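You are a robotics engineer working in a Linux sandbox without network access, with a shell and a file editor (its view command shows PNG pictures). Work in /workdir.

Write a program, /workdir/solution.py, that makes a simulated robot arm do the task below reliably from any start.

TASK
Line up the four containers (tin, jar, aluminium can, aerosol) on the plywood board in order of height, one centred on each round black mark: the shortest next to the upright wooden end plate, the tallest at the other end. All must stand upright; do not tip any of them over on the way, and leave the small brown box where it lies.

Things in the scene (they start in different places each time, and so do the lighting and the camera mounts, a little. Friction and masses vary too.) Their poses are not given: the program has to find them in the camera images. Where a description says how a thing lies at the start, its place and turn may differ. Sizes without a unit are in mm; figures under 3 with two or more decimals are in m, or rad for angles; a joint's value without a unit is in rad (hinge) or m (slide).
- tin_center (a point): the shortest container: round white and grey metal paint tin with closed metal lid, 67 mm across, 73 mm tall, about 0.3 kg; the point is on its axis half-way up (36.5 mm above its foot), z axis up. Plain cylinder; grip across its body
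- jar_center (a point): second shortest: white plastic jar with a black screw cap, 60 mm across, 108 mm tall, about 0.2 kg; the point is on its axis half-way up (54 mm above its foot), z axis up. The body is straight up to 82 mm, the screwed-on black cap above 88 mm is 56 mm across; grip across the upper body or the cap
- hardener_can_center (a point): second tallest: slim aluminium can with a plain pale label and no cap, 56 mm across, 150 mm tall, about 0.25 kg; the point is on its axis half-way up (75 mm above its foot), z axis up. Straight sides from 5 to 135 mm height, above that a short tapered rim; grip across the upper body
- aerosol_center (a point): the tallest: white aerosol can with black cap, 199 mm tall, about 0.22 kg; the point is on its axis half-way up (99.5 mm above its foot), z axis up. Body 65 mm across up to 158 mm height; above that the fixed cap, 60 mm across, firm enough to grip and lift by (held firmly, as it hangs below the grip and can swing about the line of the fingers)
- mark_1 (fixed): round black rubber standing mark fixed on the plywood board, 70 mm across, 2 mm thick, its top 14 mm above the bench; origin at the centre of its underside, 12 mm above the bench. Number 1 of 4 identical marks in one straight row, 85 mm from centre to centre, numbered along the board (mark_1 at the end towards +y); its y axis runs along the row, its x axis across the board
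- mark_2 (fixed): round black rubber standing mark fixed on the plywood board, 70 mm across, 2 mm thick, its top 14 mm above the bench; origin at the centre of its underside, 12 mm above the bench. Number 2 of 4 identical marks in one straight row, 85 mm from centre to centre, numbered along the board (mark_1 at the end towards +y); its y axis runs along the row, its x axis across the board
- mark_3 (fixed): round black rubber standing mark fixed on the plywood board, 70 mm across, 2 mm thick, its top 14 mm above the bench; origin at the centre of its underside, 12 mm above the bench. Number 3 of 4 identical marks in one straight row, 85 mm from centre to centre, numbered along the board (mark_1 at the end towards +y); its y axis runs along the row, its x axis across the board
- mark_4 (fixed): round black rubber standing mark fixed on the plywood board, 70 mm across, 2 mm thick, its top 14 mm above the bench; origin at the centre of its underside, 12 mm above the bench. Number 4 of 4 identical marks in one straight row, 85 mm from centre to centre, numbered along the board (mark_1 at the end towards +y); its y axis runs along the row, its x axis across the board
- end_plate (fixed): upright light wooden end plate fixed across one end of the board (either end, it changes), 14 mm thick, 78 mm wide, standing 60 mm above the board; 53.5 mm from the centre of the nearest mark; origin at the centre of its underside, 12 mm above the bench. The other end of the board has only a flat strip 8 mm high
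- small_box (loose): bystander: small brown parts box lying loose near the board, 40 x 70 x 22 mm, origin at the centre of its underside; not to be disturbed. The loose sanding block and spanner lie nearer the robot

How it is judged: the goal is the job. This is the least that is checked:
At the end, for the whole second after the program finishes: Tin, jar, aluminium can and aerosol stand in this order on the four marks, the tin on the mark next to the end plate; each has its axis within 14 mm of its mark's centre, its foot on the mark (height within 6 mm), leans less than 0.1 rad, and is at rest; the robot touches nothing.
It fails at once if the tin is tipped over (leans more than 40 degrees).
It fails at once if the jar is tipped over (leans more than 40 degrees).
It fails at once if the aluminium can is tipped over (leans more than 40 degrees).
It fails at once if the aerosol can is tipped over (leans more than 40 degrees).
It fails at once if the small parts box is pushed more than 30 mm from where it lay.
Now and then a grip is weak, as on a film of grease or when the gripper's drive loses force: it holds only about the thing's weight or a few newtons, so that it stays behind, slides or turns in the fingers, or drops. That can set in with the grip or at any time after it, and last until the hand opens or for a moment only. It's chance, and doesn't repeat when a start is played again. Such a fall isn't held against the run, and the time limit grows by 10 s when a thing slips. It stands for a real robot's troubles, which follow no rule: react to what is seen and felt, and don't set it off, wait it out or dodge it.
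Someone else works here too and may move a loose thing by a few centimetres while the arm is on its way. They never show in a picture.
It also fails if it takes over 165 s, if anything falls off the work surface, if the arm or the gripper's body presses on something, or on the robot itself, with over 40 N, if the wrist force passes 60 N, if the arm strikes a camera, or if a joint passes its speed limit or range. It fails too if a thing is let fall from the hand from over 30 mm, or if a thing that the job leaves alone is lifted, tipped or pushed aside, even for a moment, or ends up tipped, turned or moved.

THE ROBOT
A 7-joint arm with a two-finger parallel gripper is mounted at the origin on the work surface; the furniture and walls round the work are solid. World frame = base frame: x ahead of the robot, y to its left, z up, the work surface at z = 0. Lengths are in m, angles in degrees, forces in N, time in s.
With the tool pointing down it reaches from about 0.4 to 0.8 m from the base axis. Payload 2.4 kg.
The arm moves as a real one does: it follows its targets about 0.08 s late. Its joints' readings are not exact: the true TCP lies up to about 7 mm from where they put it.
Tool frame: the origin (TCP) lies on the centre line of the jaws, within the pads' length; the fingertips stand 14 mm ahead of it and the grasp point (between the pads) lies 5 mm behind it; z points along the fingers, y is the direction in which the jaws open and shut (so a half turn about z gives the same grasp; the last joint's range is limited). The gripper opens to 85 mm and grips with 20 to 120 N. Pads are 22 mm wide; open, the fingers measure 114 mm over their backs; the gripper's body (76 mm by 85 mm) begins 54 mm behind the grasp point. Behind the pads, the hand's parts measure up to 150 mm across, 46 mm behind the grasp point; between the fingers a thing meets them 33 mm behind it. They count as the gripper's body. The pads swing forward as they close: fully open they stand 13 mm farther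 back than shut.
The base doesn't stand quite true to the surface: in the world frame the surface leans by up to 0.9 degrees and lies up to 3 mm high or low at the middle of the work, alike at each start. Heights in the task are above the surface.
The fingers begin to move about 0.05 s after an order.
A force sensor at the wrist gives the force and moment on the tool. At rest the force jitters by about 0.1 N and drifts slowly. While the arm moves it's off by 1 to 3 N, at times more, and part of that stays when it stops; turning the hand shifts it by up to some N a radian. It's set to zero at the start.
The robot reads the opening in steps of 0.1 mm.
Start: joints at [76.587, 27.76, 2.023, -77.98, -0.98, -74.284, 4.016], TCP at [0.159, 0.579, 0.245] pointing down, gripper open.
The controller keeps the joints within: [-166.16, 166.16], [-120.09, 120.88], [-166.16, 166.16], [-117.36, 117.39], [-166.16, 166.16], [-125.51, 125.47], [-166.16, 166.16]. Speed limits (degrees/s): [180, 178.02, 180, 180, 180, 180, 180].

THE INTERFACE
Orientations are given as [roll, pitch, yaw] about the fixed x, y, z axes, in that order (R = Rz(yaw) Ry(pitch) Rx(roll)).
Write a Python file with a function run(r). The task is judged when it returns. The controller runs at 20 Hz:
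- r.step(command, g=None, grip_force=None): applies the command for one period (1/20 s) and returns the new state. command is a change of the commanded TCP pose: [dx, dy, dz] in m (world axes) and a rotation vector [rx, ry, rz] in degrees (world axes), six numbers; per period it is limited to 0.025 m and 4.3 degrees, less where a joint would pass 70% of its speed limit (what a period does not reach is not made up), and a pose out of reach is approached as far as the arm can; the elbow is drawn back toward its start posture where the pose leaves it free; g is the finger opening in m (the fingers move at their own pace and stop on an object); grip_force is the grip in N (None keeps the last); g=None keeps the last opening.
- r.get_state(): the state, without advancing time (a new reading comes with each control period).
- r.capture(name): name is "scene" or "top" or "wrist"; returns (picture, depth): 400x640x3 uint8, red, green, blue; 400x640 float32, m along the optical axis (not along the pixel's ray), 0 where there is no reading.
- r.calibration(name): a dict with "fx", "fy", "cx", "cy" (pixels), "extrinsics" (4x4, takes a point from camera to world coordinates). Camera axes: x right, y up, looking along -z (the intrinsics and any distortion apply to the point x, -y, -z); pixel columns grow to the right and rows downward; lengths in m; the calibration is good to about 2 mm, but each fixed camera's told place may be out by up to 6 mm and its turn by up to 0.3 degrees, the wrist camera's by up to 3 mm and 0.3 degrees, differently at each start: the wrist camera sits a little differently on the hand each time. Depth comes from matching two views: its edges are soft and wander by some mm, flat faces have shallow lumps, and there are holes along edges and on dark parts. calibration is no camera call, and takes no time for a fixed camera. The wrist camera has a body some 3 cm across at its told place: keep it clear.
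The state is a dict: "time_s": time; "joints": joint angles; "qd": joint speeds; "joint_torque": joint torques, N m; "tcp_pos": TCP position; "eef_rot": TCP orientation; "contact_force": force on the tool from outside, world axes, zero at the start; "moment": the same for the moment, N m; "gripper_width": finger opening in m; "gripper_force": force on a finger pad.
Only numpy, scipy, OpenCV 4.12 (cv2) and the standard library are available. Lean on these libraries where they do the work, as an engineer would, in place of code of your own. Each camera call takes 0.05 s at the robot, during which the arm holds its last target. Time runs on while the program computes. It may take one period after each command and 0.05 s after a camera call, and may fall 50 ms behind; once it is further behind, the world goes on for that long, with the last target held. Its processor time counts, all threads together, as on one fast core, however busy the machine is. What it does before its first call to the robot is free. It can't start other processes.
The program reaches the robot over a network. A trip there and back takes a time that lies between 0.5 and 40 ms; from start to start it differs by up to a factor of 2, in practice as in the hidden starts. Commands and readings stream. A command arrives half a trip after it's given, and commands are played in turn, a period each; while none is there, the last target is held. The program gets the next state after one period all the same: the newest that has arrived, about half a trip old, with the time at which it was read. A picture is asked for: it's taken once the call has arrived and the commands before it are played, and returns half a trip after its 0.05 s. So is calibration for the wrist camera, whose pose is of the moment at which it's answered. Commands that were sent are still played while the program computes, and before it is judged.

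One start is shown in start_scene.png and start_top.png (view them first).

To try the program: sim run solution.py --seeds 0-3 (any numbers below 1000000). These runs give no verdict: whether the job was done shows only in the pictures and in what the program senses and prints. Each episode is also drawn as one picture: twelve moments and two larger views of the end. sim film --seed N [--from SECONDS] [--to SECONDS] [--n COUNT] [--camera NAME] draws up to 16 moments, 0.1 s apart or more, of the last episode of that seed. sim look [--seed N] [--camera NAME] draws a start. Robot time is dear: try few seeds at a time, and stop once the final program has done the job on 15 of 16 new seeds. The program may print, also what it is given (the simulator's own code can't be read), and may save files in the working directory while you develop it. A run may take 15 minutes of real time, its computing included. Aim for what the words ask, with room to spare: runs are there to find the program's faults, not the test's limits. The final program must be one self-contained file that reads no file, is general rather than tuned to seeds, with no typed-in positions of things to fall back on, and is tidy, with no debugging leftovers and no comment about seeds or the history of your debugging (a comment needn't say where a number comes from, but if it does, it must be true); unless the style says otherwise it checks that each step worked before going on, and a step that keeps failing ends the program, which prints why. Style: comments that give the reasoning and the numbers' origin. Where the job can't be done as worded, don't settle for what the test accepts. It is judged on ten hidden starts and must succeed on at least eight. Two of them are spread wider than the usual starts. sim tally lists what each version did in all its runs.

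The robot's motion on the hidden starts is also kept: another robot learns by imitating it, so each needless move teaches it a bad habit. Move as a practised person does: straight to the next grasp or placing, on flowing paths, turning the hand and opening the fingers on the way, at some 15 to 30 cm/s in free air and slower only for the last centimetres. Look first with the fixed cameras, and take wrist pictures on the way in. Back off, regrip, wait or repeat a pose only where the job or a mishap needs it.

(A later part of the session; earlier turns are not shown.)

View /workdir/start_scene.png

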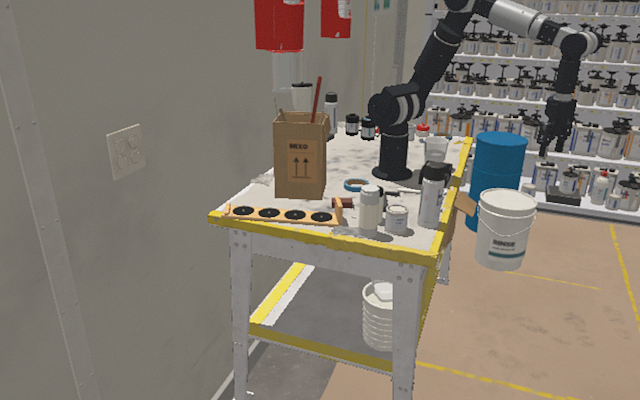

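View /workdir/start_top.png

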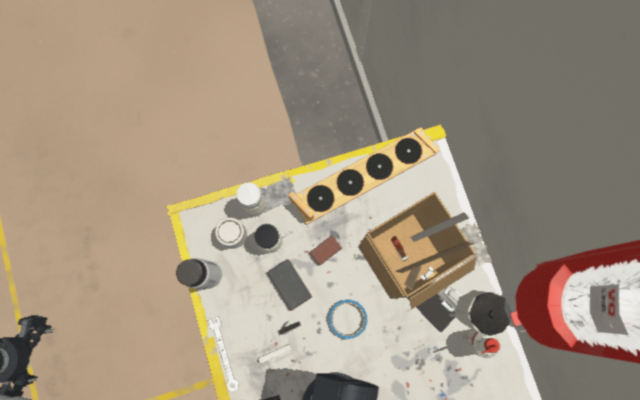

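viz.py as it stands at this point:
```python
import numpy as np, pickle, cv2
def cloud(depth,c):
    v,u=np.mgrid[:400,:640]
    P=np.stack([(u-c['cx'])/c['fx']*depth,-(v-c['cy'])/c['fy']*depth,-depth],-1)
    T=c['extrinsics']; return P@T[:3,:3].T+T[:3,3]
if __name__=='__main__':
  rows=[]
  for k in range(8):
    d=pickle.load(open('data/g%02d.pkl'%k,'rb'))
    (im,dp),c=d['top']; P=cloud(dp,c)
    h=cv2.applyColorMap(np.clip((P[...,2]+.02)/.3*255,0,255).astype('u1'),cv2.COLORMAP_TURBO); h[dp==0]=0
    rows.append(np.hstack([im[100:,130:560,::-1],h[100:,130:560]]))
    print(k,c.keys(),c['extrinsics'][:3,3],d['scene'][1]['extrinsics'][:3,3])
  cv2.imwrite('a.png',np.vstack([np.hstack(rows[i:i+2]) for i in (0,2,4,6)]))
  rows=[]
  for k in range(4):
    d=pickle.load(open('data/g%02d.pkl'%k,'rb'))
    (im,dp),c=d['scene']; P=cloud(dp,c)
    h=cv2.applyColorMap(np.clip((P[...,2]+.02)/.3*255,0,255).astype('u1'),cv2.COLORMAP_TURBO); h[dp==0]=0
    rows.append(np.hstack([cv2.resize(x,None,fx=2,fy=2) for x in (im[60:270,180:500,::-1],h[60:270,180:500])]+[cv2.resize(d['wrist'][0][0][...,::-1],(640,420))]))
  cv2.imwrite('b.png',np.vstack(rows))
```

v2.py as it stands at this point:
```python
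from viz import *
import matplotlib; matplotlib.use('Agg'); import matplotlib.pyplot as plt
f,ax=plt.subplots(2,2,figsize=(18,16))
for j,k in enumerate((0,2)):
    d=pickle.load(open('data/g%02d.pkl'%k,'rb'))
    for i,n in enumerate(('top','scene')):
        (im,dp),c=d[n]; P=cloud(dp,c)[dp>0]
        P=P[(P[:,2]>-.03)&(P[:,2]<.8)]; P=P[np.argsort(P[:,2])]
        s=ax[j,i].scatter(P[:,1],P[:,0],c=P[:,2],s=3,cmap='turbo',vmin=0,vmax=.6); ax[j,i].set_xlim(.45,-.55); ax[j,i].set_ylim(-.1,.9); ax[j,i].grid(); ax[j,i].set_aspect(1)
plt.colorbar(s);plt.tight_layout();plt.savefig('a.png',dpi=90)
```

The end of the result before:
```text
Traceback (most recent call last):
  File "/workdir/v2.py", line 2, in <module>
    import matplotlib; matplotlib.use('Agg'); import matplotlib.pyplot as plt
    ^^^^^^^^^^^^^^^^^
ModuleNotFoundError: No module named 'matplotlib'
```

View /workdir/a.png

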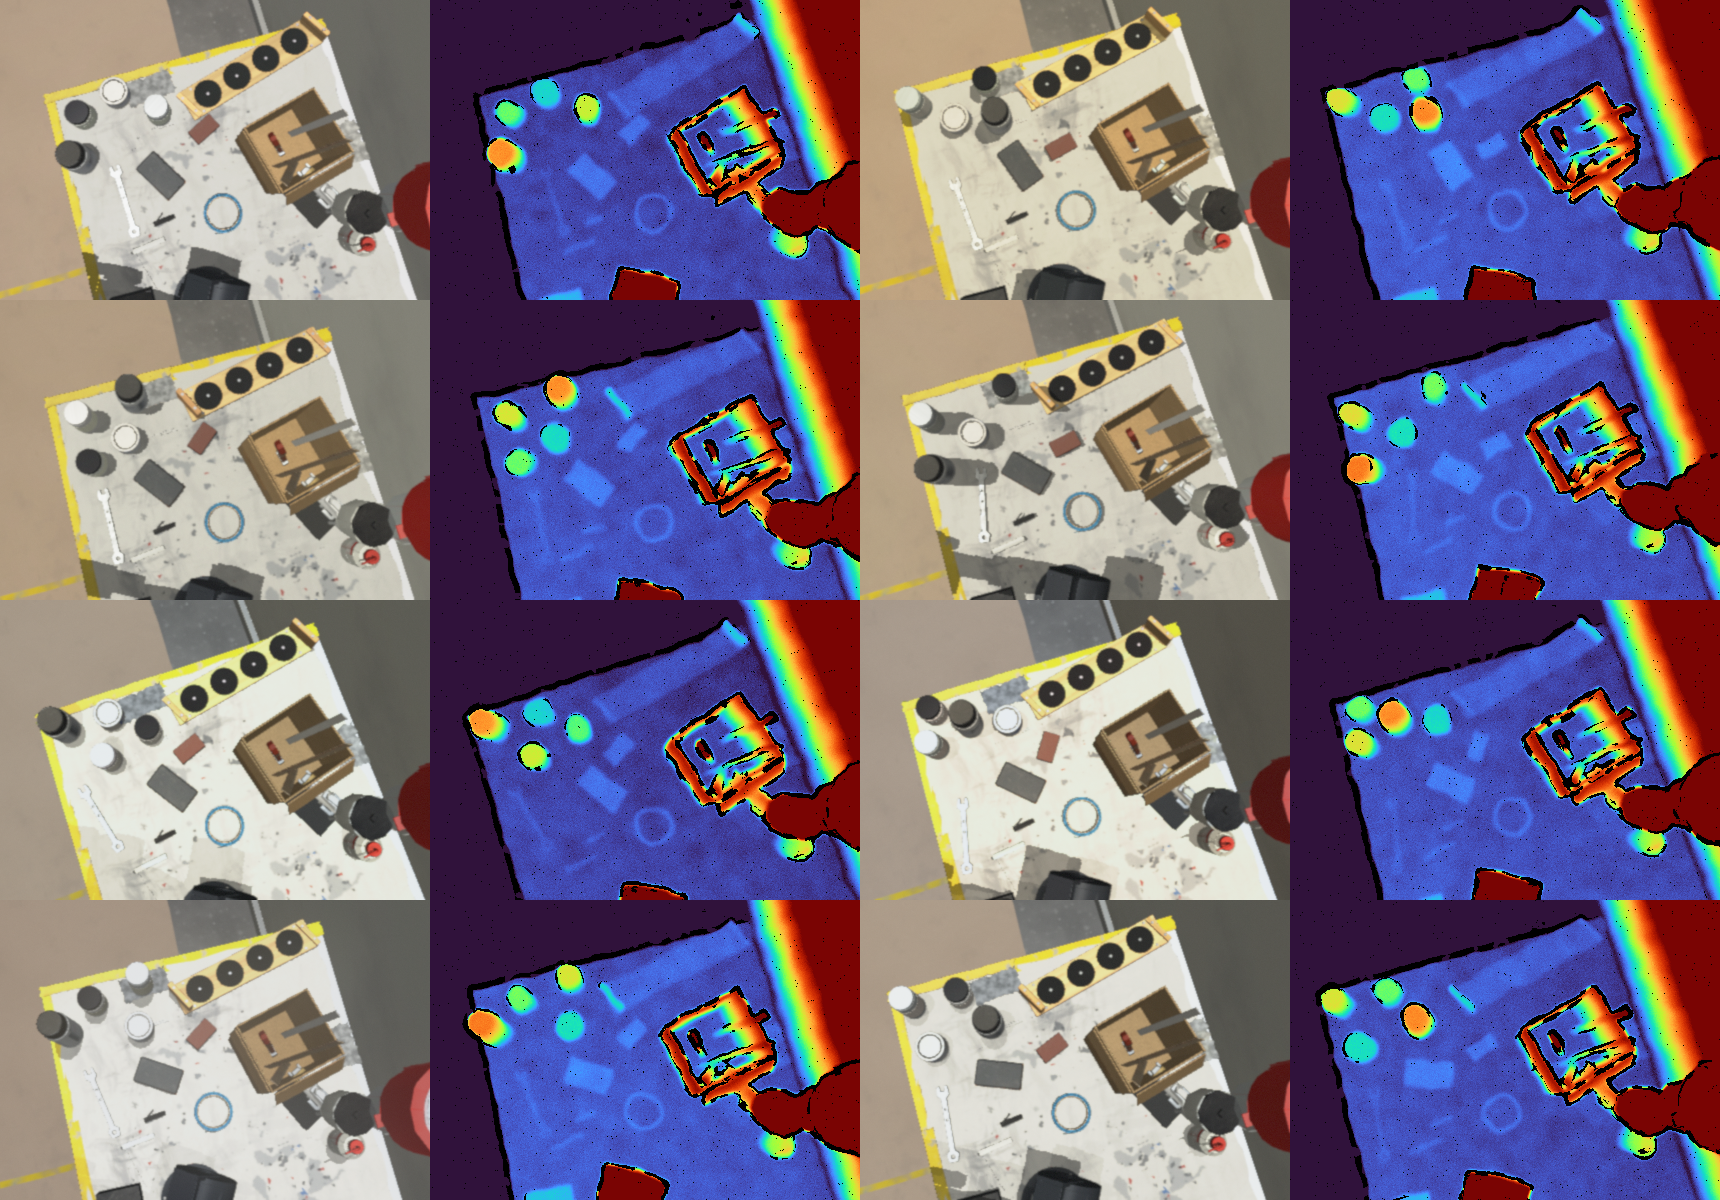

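```bash
cd /workdir; cat > v2.py <<'E'
from viz import *
def hm(P,zmax=.6):
    P=P[(P[:,2]>-.03)&(P[:,2]<.9)]; P=P[np.argsort(P[:,2])]
    im=np.zeros((800,900,3),'u1'); col=cv2.applyColorMap(np.clip(P[:,2]/zmax*255,0,255).astype('u1')[:,None],cv2.COLORMAP_TURBO)[:,0]
    u=((.4-P[:,1])*1000).astype(int); v=((.8-P[:,0])*1000).astype(int); ok=(u>=0)&(u<898)&(v>=0)&(v<798)
    for a in range(3):
      for b in range(3): im[v[ok]+a,u[ok]+b]=col[ok]
    for i in range(9):
        cv2.line(im,(i*100,0),(i*100,800),(128,128,128)); cv2.line(im,(0,i*100),(900,i*100),(128,128,128))
        cv2.putText(im,'%.1f'%(.4-i*.1),(i*100,12),0,.45,(255,255,255)); cv2.putText(im,'%.1f'%(.8-i*.1),(0,i*100),0,.45,(255,255,255))
    return im
if __name__=='__main__':
  R=[]
  for k in (0,2):
    d=pickle.load(open('data/g%02d.pkl'%k,'rb'))
    R.append(np.hstack([hm(cloud(d[n][0][1],d[n][1])[d[n][0][1]>0]) for n in ('top','scene')]))
  cv2.imwrite('a.png',np.vstack(R))
E
python3 v2.py
```

View /workdir/a.png

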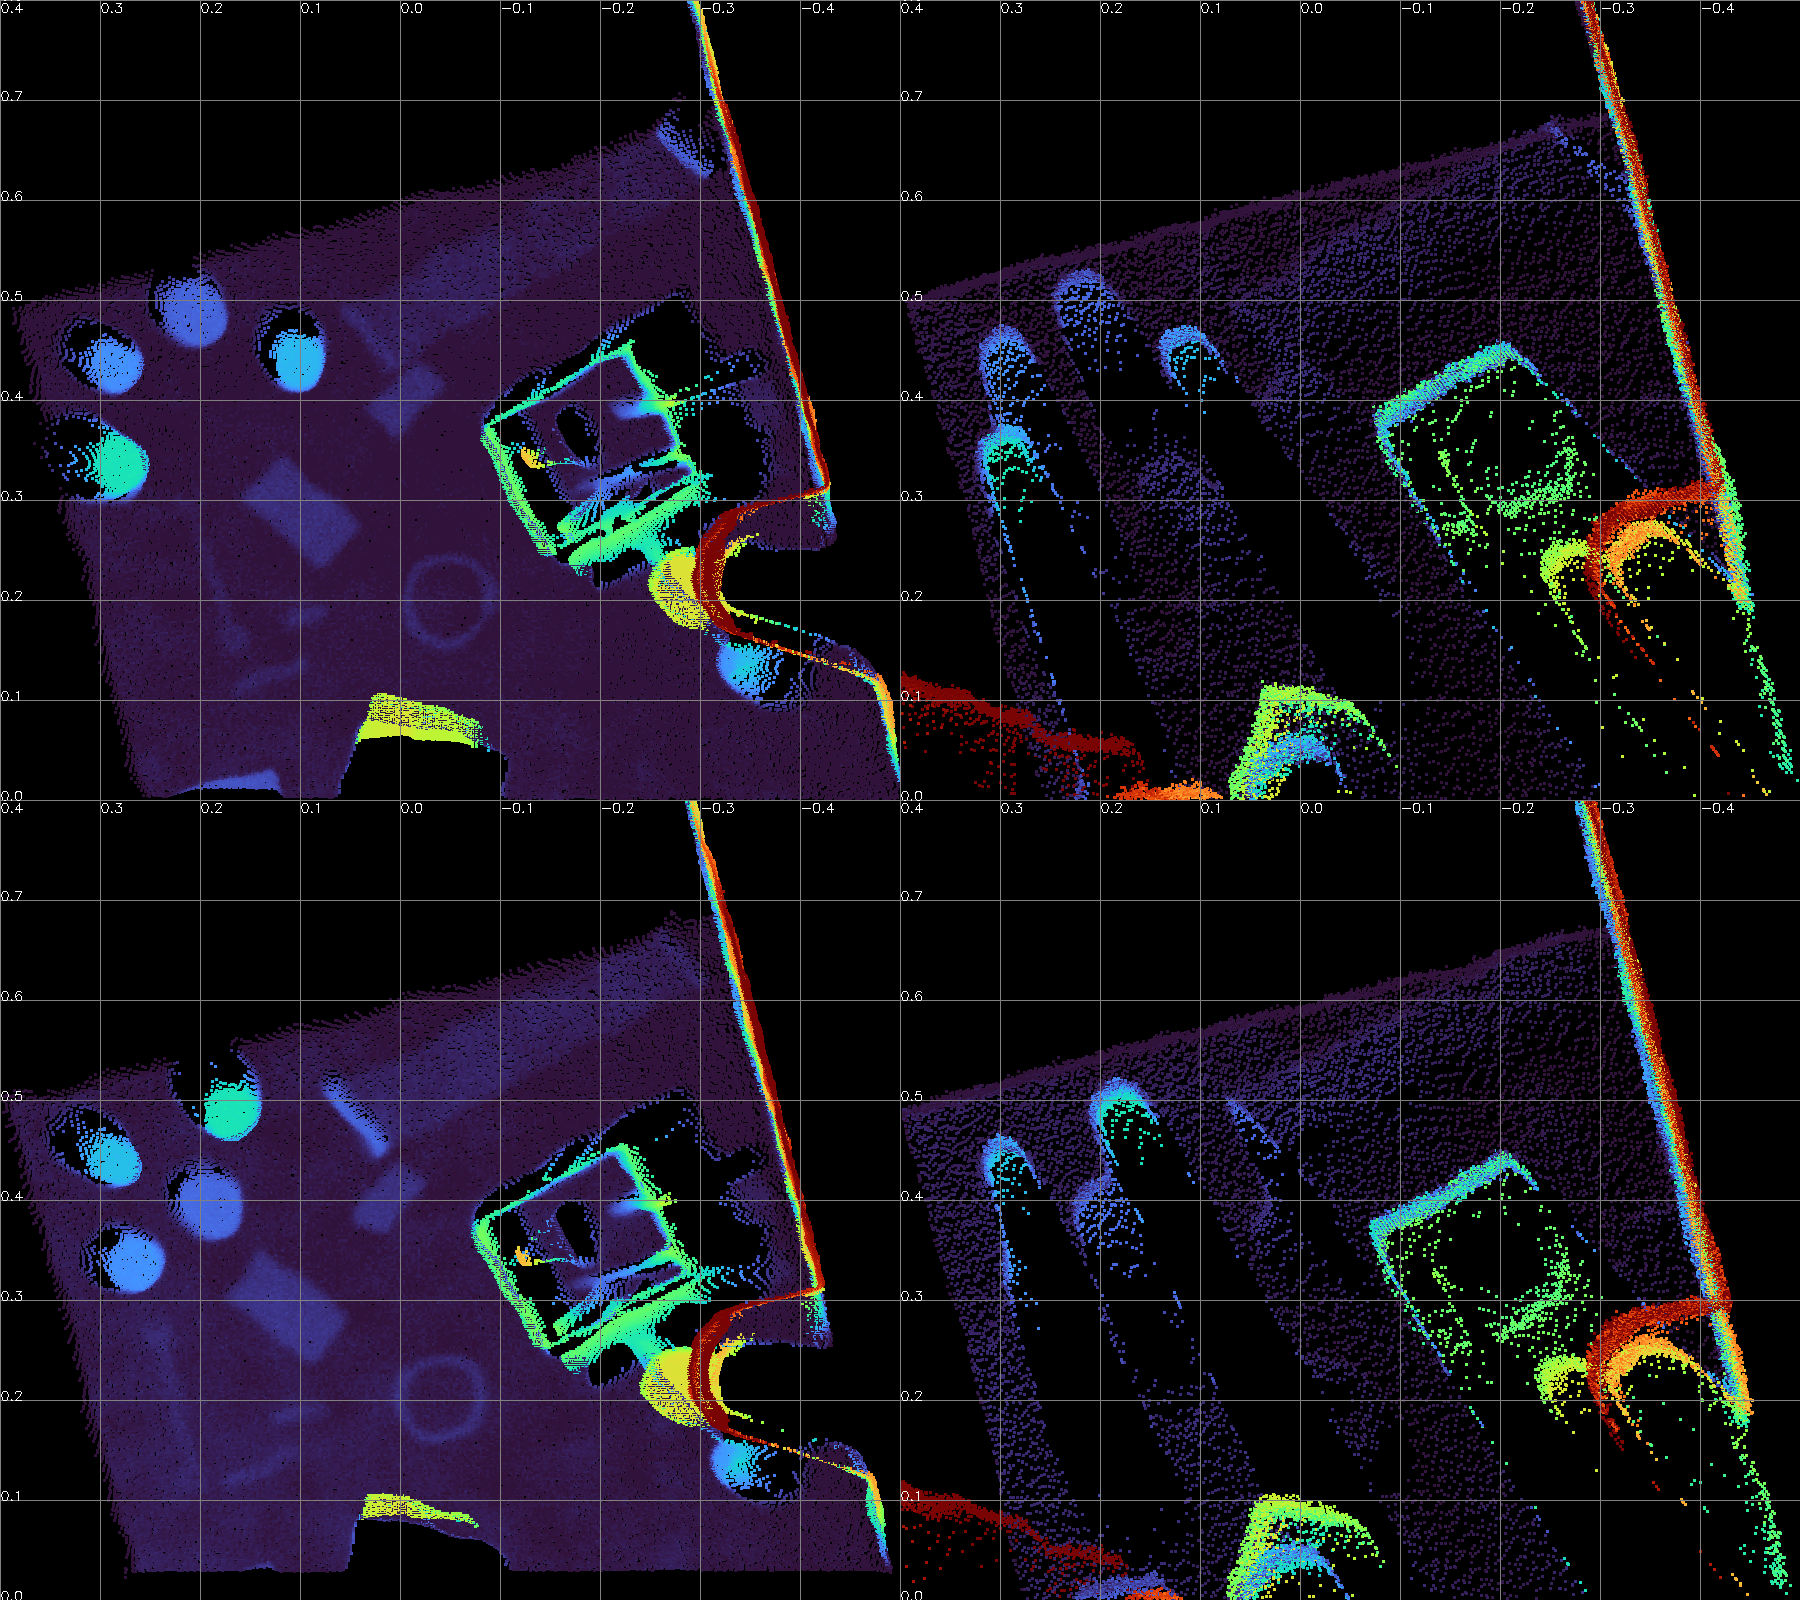

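```bash
cd /workdir; cat > perc.py <<'E'
import numpy as np, cv2, itertools
from collections import namedtuple
Kind=namedtuple('Kind','name height radius top_radius')
KINDS=[Kind('tin',.073,.0335,.0335),Kind('jar',.108,.030,.028),Kind('can',.150,.028,.026),Kind('aer',.199,.0325,.030)]
class View:
    def __init__(s,im,dp,c,T=None):
        s.im,s.dp,s.c=im,dp,c; s.T=c['extrinsics'] if T is None else T
        v,u=np.mgrid[:400,:640].astype('f4')
        s.rays=np.stack([(u-c['cx'])/c['fx'],-(v-c['cy'])/c['fy'],-np.ones_like(u)],-1)@s.T[:3,:3].T
        s.P=s.rays*dp[...,None]+s.T[:3,3]; s.ok=dp>0
    def at(s,z):
        return s.T[:3,3]+s.rays*((z-s.T[2,3])/s.rays[...,2])[...,None]
def plane(V):
    P=V.P[::3,::3][V.ok[::3,::3]]; P=P[(abs(P[:,2])<.03)&(np.hypot(P[:,0],P[:,1])>.2)]
    A=np.c_[P[:,:2],np.ones(len(P))]; k=np.ones(len(P),bool)
    for t in (.012,.008,.005,.005):
        w=np.linalg.lstsq(A[k],P[k,2],rcond=None)[0]; k=abs(A@w-P[:,2])<t
    return w
def conts(V,w):
    h=V.P[...,2]-V.P[...,:2]@w[:2]-w[2]; out=[]
    r=np.hypot(V.P[...,0],V.P[...,1])
    for K in KINDS:
        m=(V.ok&(abs(h-K.height)<.013)&(r>.3)).astype('u1')
        m=cv2.morphologyEx(m,cv2.MORPH_CLOSE,np.ones((3,3)))
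        d=cv2.distanceTransform(m,cv2.DIST_L2,5); v,u=np.unravel_index(d.argmax(),d.shape)
        n,l=cv2.connectedComponents((d>d.max()*.4).astype('u1'))
        k=(l==l[v,u])&V.ok
        out.append((V.P[k].mean(0),d.max(),np.median(h[k])))
    return out
def marks(V,w):
    h=V.P[...,2]-V.P[...,:2]@w[:2]-w[2]
    g=V.im.max(2); bench=np.median(g[V.ok&(abs(h)<.005)])
    m=((g<.42*bench)&((abs(h-.014)<.025)|~V.ok)).astype('u1')
    m=cv2.morphologyEx(m,cv2.MORPH_CLOSE,np.ones((5,5)))
    return m,bench
if __name__=='__main__':
  import pickle
  R=[]
  for k in range(8):
    d=pickle.load(open('data/g%02d.pkl'%k,'rb')); V=View(*d['top'][0],d['top'][1]); w=plane(V)
    print(k,w.round(4),[(p.round(3).tolist(),round(float(a),1),round(float(b),3)) for p,a,b in conts(V,w)])
    m,b=marks(V,w); print(b)
    R.append(cv2.resize(np.hstack([V.im[105:235,270:470,::-1],np.dstack([(V.im.max(2)<.42*b).astype('u1')[105:235,270:470]*255]*3)]),None,fx=2.4,fy=2.4,interpolation=0))
  cv2.imwrite('a.png',np.vstack([np.hstack(R[i:i+2]) for i in (0,2,4,6)]))
E
python3 perc.py
```

View /workdir/a.png

```text
0 [-0.0053  0.0048  0.0023] [([0.487, 0.205, 0.07], 11.4, 0.069), ([0.434, 0.284, 0.11], 9.4, 0.109), ([0.439, 0.101, 0.147], 9.6, 0.147), ([0.337, 0.28, 0.199], 11.4, 0.197)]
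214.0
1 [-0.0079  0.0133  0.0085] [([0.414, 0.245, 0.077], 12.0, 0.069), ([0.496, 0.168, 0.111], 9.8, 0.104), ([0.445, 0.33, 0.159], 9.8, 0.149), ([0.41, 0.139, 0.202], 10.2, 0.195)]
217.0
2 [-0.0062  0.0078  0.0071] [([0.396, 0.189, 0.074], 11.6, 0.068), ([0.336, 0.266, 0.111], 10.6, 0.104), ([0.439, 0.285, 0.154], 8.8, 0.147), ([0.488, 0.17, 0.2], 10.6, 0.194)]
204.0
3 [-0.0044  0.0118  0.0094] [([0.396, 0.213, 0.077], 11.6, 0.067), ([0.497, 0.135, 0.114], 9.0, 0.105), ([0.432, 0.314, 0.16], 8.8, 0.149), ([0.308, 0.287, 0.208], 10.6, 0.197)]
208.0
4 [-0.0055  0.009   0.0014] [([0.474, 0.21, 0.068], 11.8, 0.067), ([0.424, 0.118, 0.106], 10.0, 0.106), ([0.368, 0.216, 0.15], 9.8, 0.149), ([0.442, 0.31, 0.198], 10.8, 0.196)]
230.0
5 [-0.0039  0.0077  0.0062] [([0.43, 0.13, 0.073], 11.6, 0.067), ([0.461, 0.305, 0.112], 9.4, 0.106), ([0.376, 0.297, 0.157], 10.2, 0.15), ([0.429, 0.216, 0.201], 10.0, 0.195)]
232.0
6 [-0.0057  0.0063  0.0102] [([0.396, 0.134, 0.078], 12.0, 0.069), ([0.453, 0.251, 0.112], 9.2, 0.103), ([0.501, 0.133, 0.155], 9.4, 0.147), ([0.381, 0.308, 0.208], 10.8, 0.198)]
225.0
7 [-0.0004  0.0103  0.0044] [([0.357, 0.281, 0.076], 12.8, 0.069), ([0.48, 0.214, 0.11], 10.2, 0.104), ([0.454, 0.324, 0.156], 9.8, 0.149), ([0.406, 0.142, 0.202], 10.2, 0.196)]
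221.0
```

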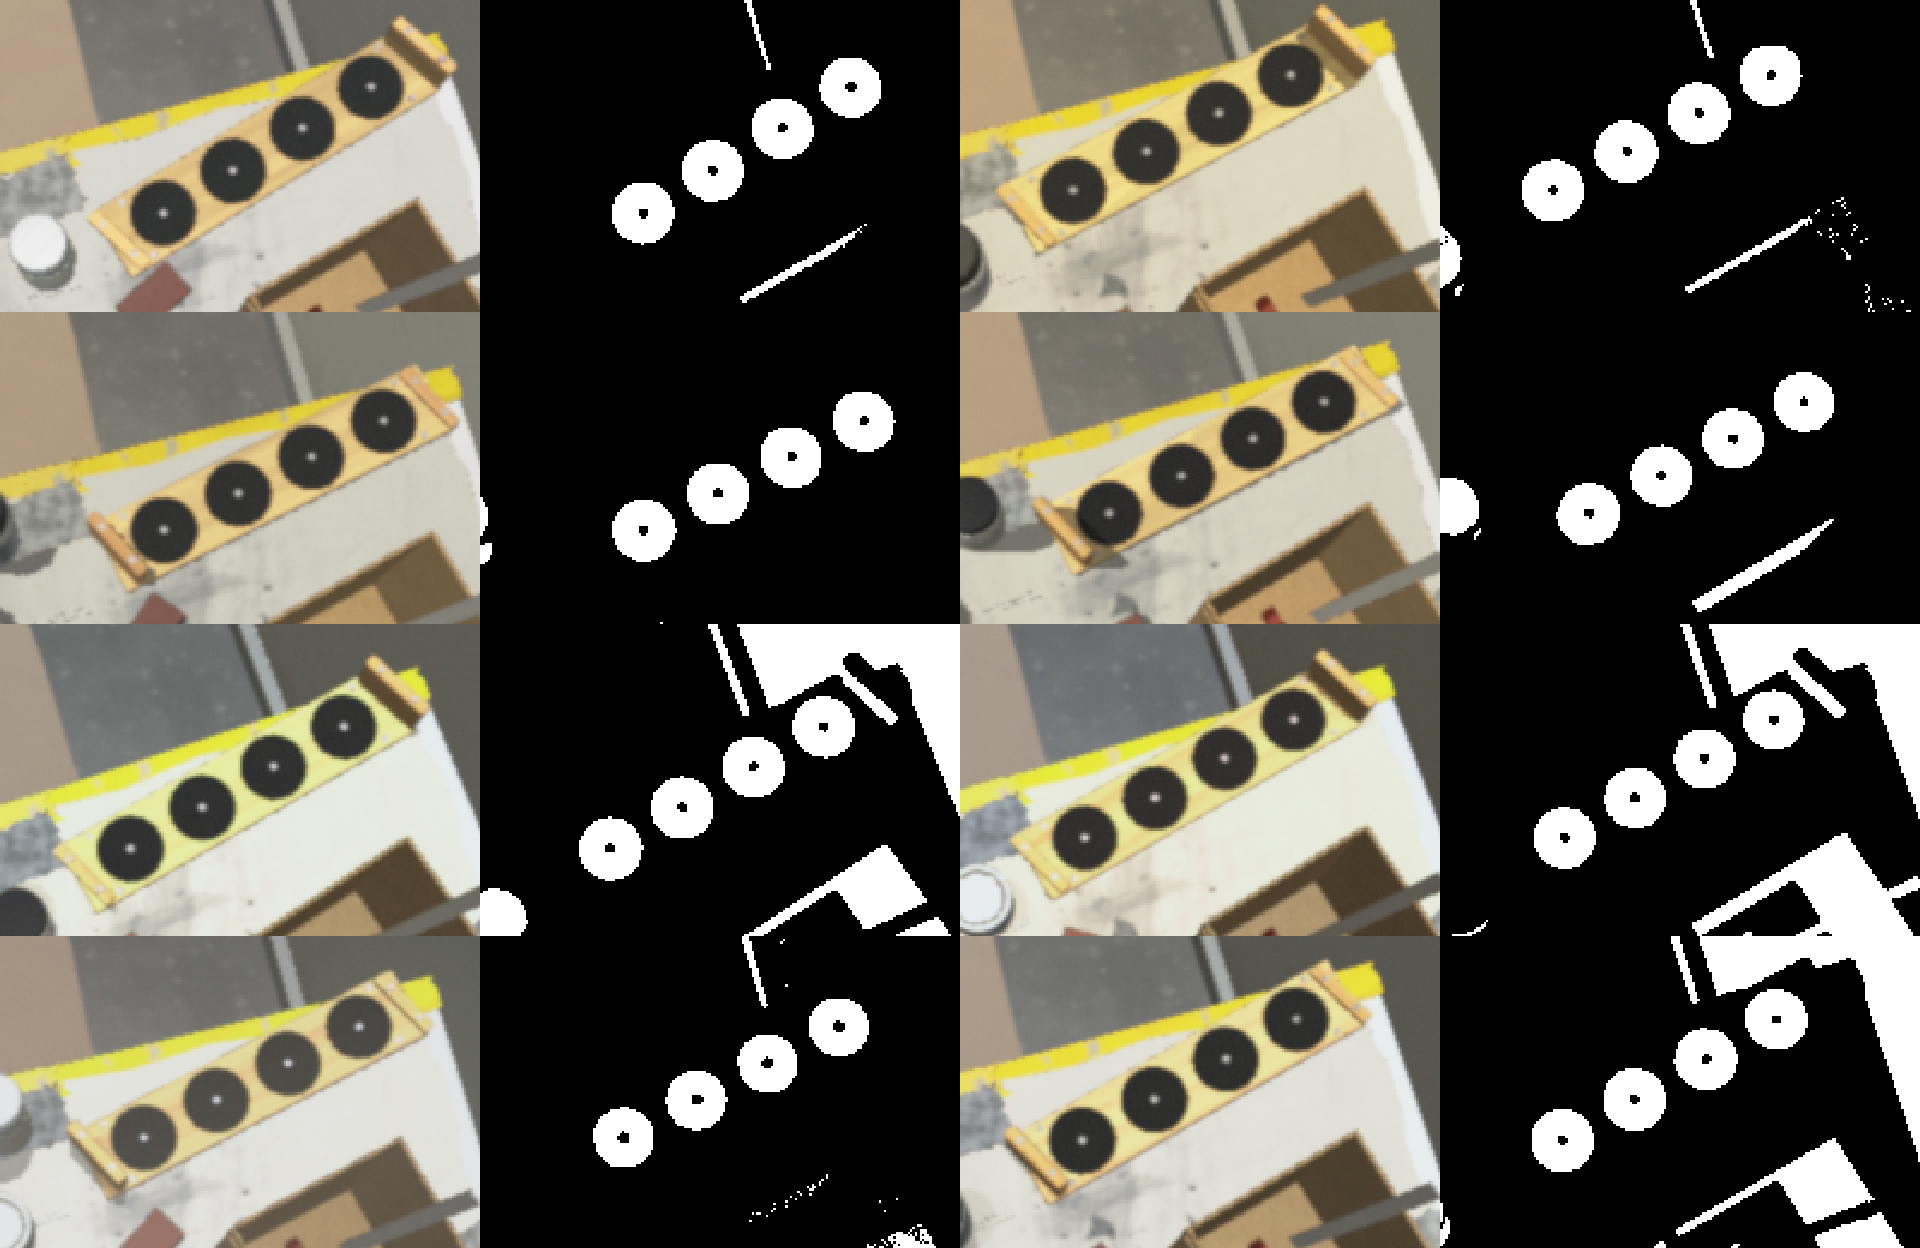

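```bash
cd /workdir; cat perc.py | sed '/^if __name__/,$d' > ex.py; cat >> ex.py <<'E'
import pickle,time
from scipy.spatial.transform import Rotation as Rot
def run(r):
    log=[];pics=[]
    s=r.get_state(); cur=np.r_[s['tcp_pos'],s['eef_rot'][2]]
    def snap(tag,names=('wrist',),cal=True):
        for n in names:
            s0=r.get_state(); a=r.capture(n); s1=r.get_state(); c=r.calibration(n) if cal else None
            pics.append(dict(tag=tag,n=n,pic=a,cal=c,s0=s0,s1=s1,s2=r.get_state(),cmd=cur.copy(),i=len(log)))
    def step(p,g=None,f=None):
        d=p-cur; cur[:]=p
        s=r.step([*d[:3],0,0,d[3]],g,f); log.append((cur.copy(),s)); return s
    def go(p,T,shots=()):
        a=cur.copy(); p=np.array(p,float); n=int(T*20)
        for i in range(1,n+1):
            u=i/n; step(a+(p-a)*(3*u*u-2*u**3))
            if i in shots: snap('mv',cal=False)
    def wait(n,g=None,f=None):
        for i in range(n): step(cur.copy(),g,f)
    snap('start',('wrist','top'))
    t=time.process_time()
    V=View(*pics[-1]['pic'],pics[-1]['cal']); w=plane(V); C=[c[0] for c in conts(V,w)]
    print(time.process_time()-t, r.get_state()['time_s'])
    go([*C[3][:2],.30,115],2,(30,34)); wait(6); snap('aer_hi')
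    go([*C[3][:2],.245,115],.6); wait(6); snap('aer_lo')
    go([*C[3][:2],.30,115],.6)
    for k in (2,1,0):
        go([*C[k][:2],.26,115],.8,(8,)); wait(6); snap('c%d'%k)
    go([*C[3][:2],.26,115],.8)
    go([*C[3][:2],.178,115],.8); wait(4); wait(20,0.0,50); snap('held')
    go([*C[3][:2],.36,115],1.2); wait(10); snap('lifted')
    go([.49,0,.36,115],1.5); go([.49,0,.23,115],.8);  wait(6); snap('m1',('wrist','scene','top'))
    go([.57,-.15,.23,115],1.2,(8,12,16)); wait(6); snap('m3',('wrist','scene','top'))
    go([.53,-.075,.22,115],.8); wait(4); snap('m2')
    for i in range(40):
        s=step(cur+[0,0,-.0015,0])
        if s['contact_force'][2]>8: break
    wait(6); snap('down'); wait(15,.085); snap('open'); go(cur+[0,0,.08,0],.8); go([.6,-.2,.27,115],1);wait(6); snap('m4',('wrist','scene','top'))
    pickle.dump((log,pics),open('/workdir/ex.pkl','wb'))
E
time sim run ex.py --seeds 3; ls pics
cat > v3.py <<'E'
from viz import *
log,pics=pickle.load(open('ex.pkl','rb'))
R=[]
for p in pics:
    print(p['tag'],p['n'],p['i'],[round(p[k]['time_s'],3) for k in('s0','s1','s2')], log[p['i']][1]['time_s'] if p['i']<len(log) else '')
    if p['n']=='wrist' and p['cal']:
        im,dp=p['pic']; P=cloud(dp,p['cal'])
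        h=cv2.applyColorMap(np.clip((P[...,2]+.02)/.3*255,0,255).astype('u1'),cv2.COLORMAP_TURBO); h[dp==0]=0
        R.append(cv2.resize(np.hstack([im[...,::-1],h]),None,fx=.75,fy=.75)); cv2.putText(R[-1],p['tag'],(5,20),0,.7,(0,0,255),2)
R=R[1:]+[R[0]]*2
cv2.imwrite('a.png',np.vstack([np.hstack(R[i:i+2]) for i in range(0,14,2)]))
E
python3 v3.py
```

View /workdir/a.png

```text
seed 3: ran (25.48 s, 0.11 s of it while the program computed)
  peaks (forces smoothed over 0.04 s; joint_speed as a share of its limit): {'wrist_N': 29.37, 'joint_speed': 0.31}; upsets: ['tin was moved 25 mm at 3.3 s']
  printed:
    0.029353699999999983 0.1917
seed 3 drawn, picture: /workdir/pics/film_9_3.png
1 run
film_9_3.png
start wrist 0 [0.0, 0.067, 0.108] 0.2417
start top 0 [0.108, 0.192, 0.192] 0.2417
mv wrist 30 [1.692, 1.775, 1.775] 1.825
mv wrist 34 [1.975, 2.058, 2.058] 2.1083
aer_hi wrist 46 [2.658, 2.75, 2.783] 2.8333
aer_lo wrist 64 [3.683, 3.767, 3.8] 3.85
mv wrist 84 [4.8, 4.892, 4.892] 4.9417
c2 wrist 98 [5.592, 5.675, 5.708] 5.7583
mv wrist 106 [6.108, 6.192, 6.192] 6.2417
c1 wrist 120 [6.892, 6.983, 7.017] 7.0667
mv wrist 128 [7.417, 7.5, 7.5] 7.55
c0 wrist 142 [8.2, 8.283, 8.325] 8.375
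held wrist 198 [11.125, 11.208, 11.242] 11.2917
lifted wrist 232 [12.942, 13.033, 13.067] 13.1167
m1 wrist 284 [15.667, 15.75, 15.783] 16.0083
m1 scene 284 [15.783, 15.875, 15.875] 16.0083
m1 top 284 [15.875, 15.958, 15.958] 16.0083
mv wrist 292 [16.358, 16.442, 16.442] 16.4917
mv wrist 296 [16.642, 16.725, 16.725] 16.775
mv wrist 300 [16.925, 17.017, 17.017] 17.0667
m3 wrist 314 [17.717, 17.8, 17.833] 18.0583
m3 scene 314 [17.833, 17.917, 17.917] 18.0583
m3 top 314 [17.917, 18.008, 18.008] 18.0583
m2 wrist 334 [19.008, 19.092, 19.125] 19.175
down wrist 365 [20.675, 20.767, 20.8] 20.85
open wrist 380 [21.55, 21.633, 21.667] 21.7167
m4 wrist 422 [23.767, 23.858, 23.892] 
m4 scene 422 [23.892, 23.975, 23.975] 
m4 top 422 [23.975, 24.058, 24.058] 

real	0m31.930s
user	0m0.024s
sys	0m0.004s
```

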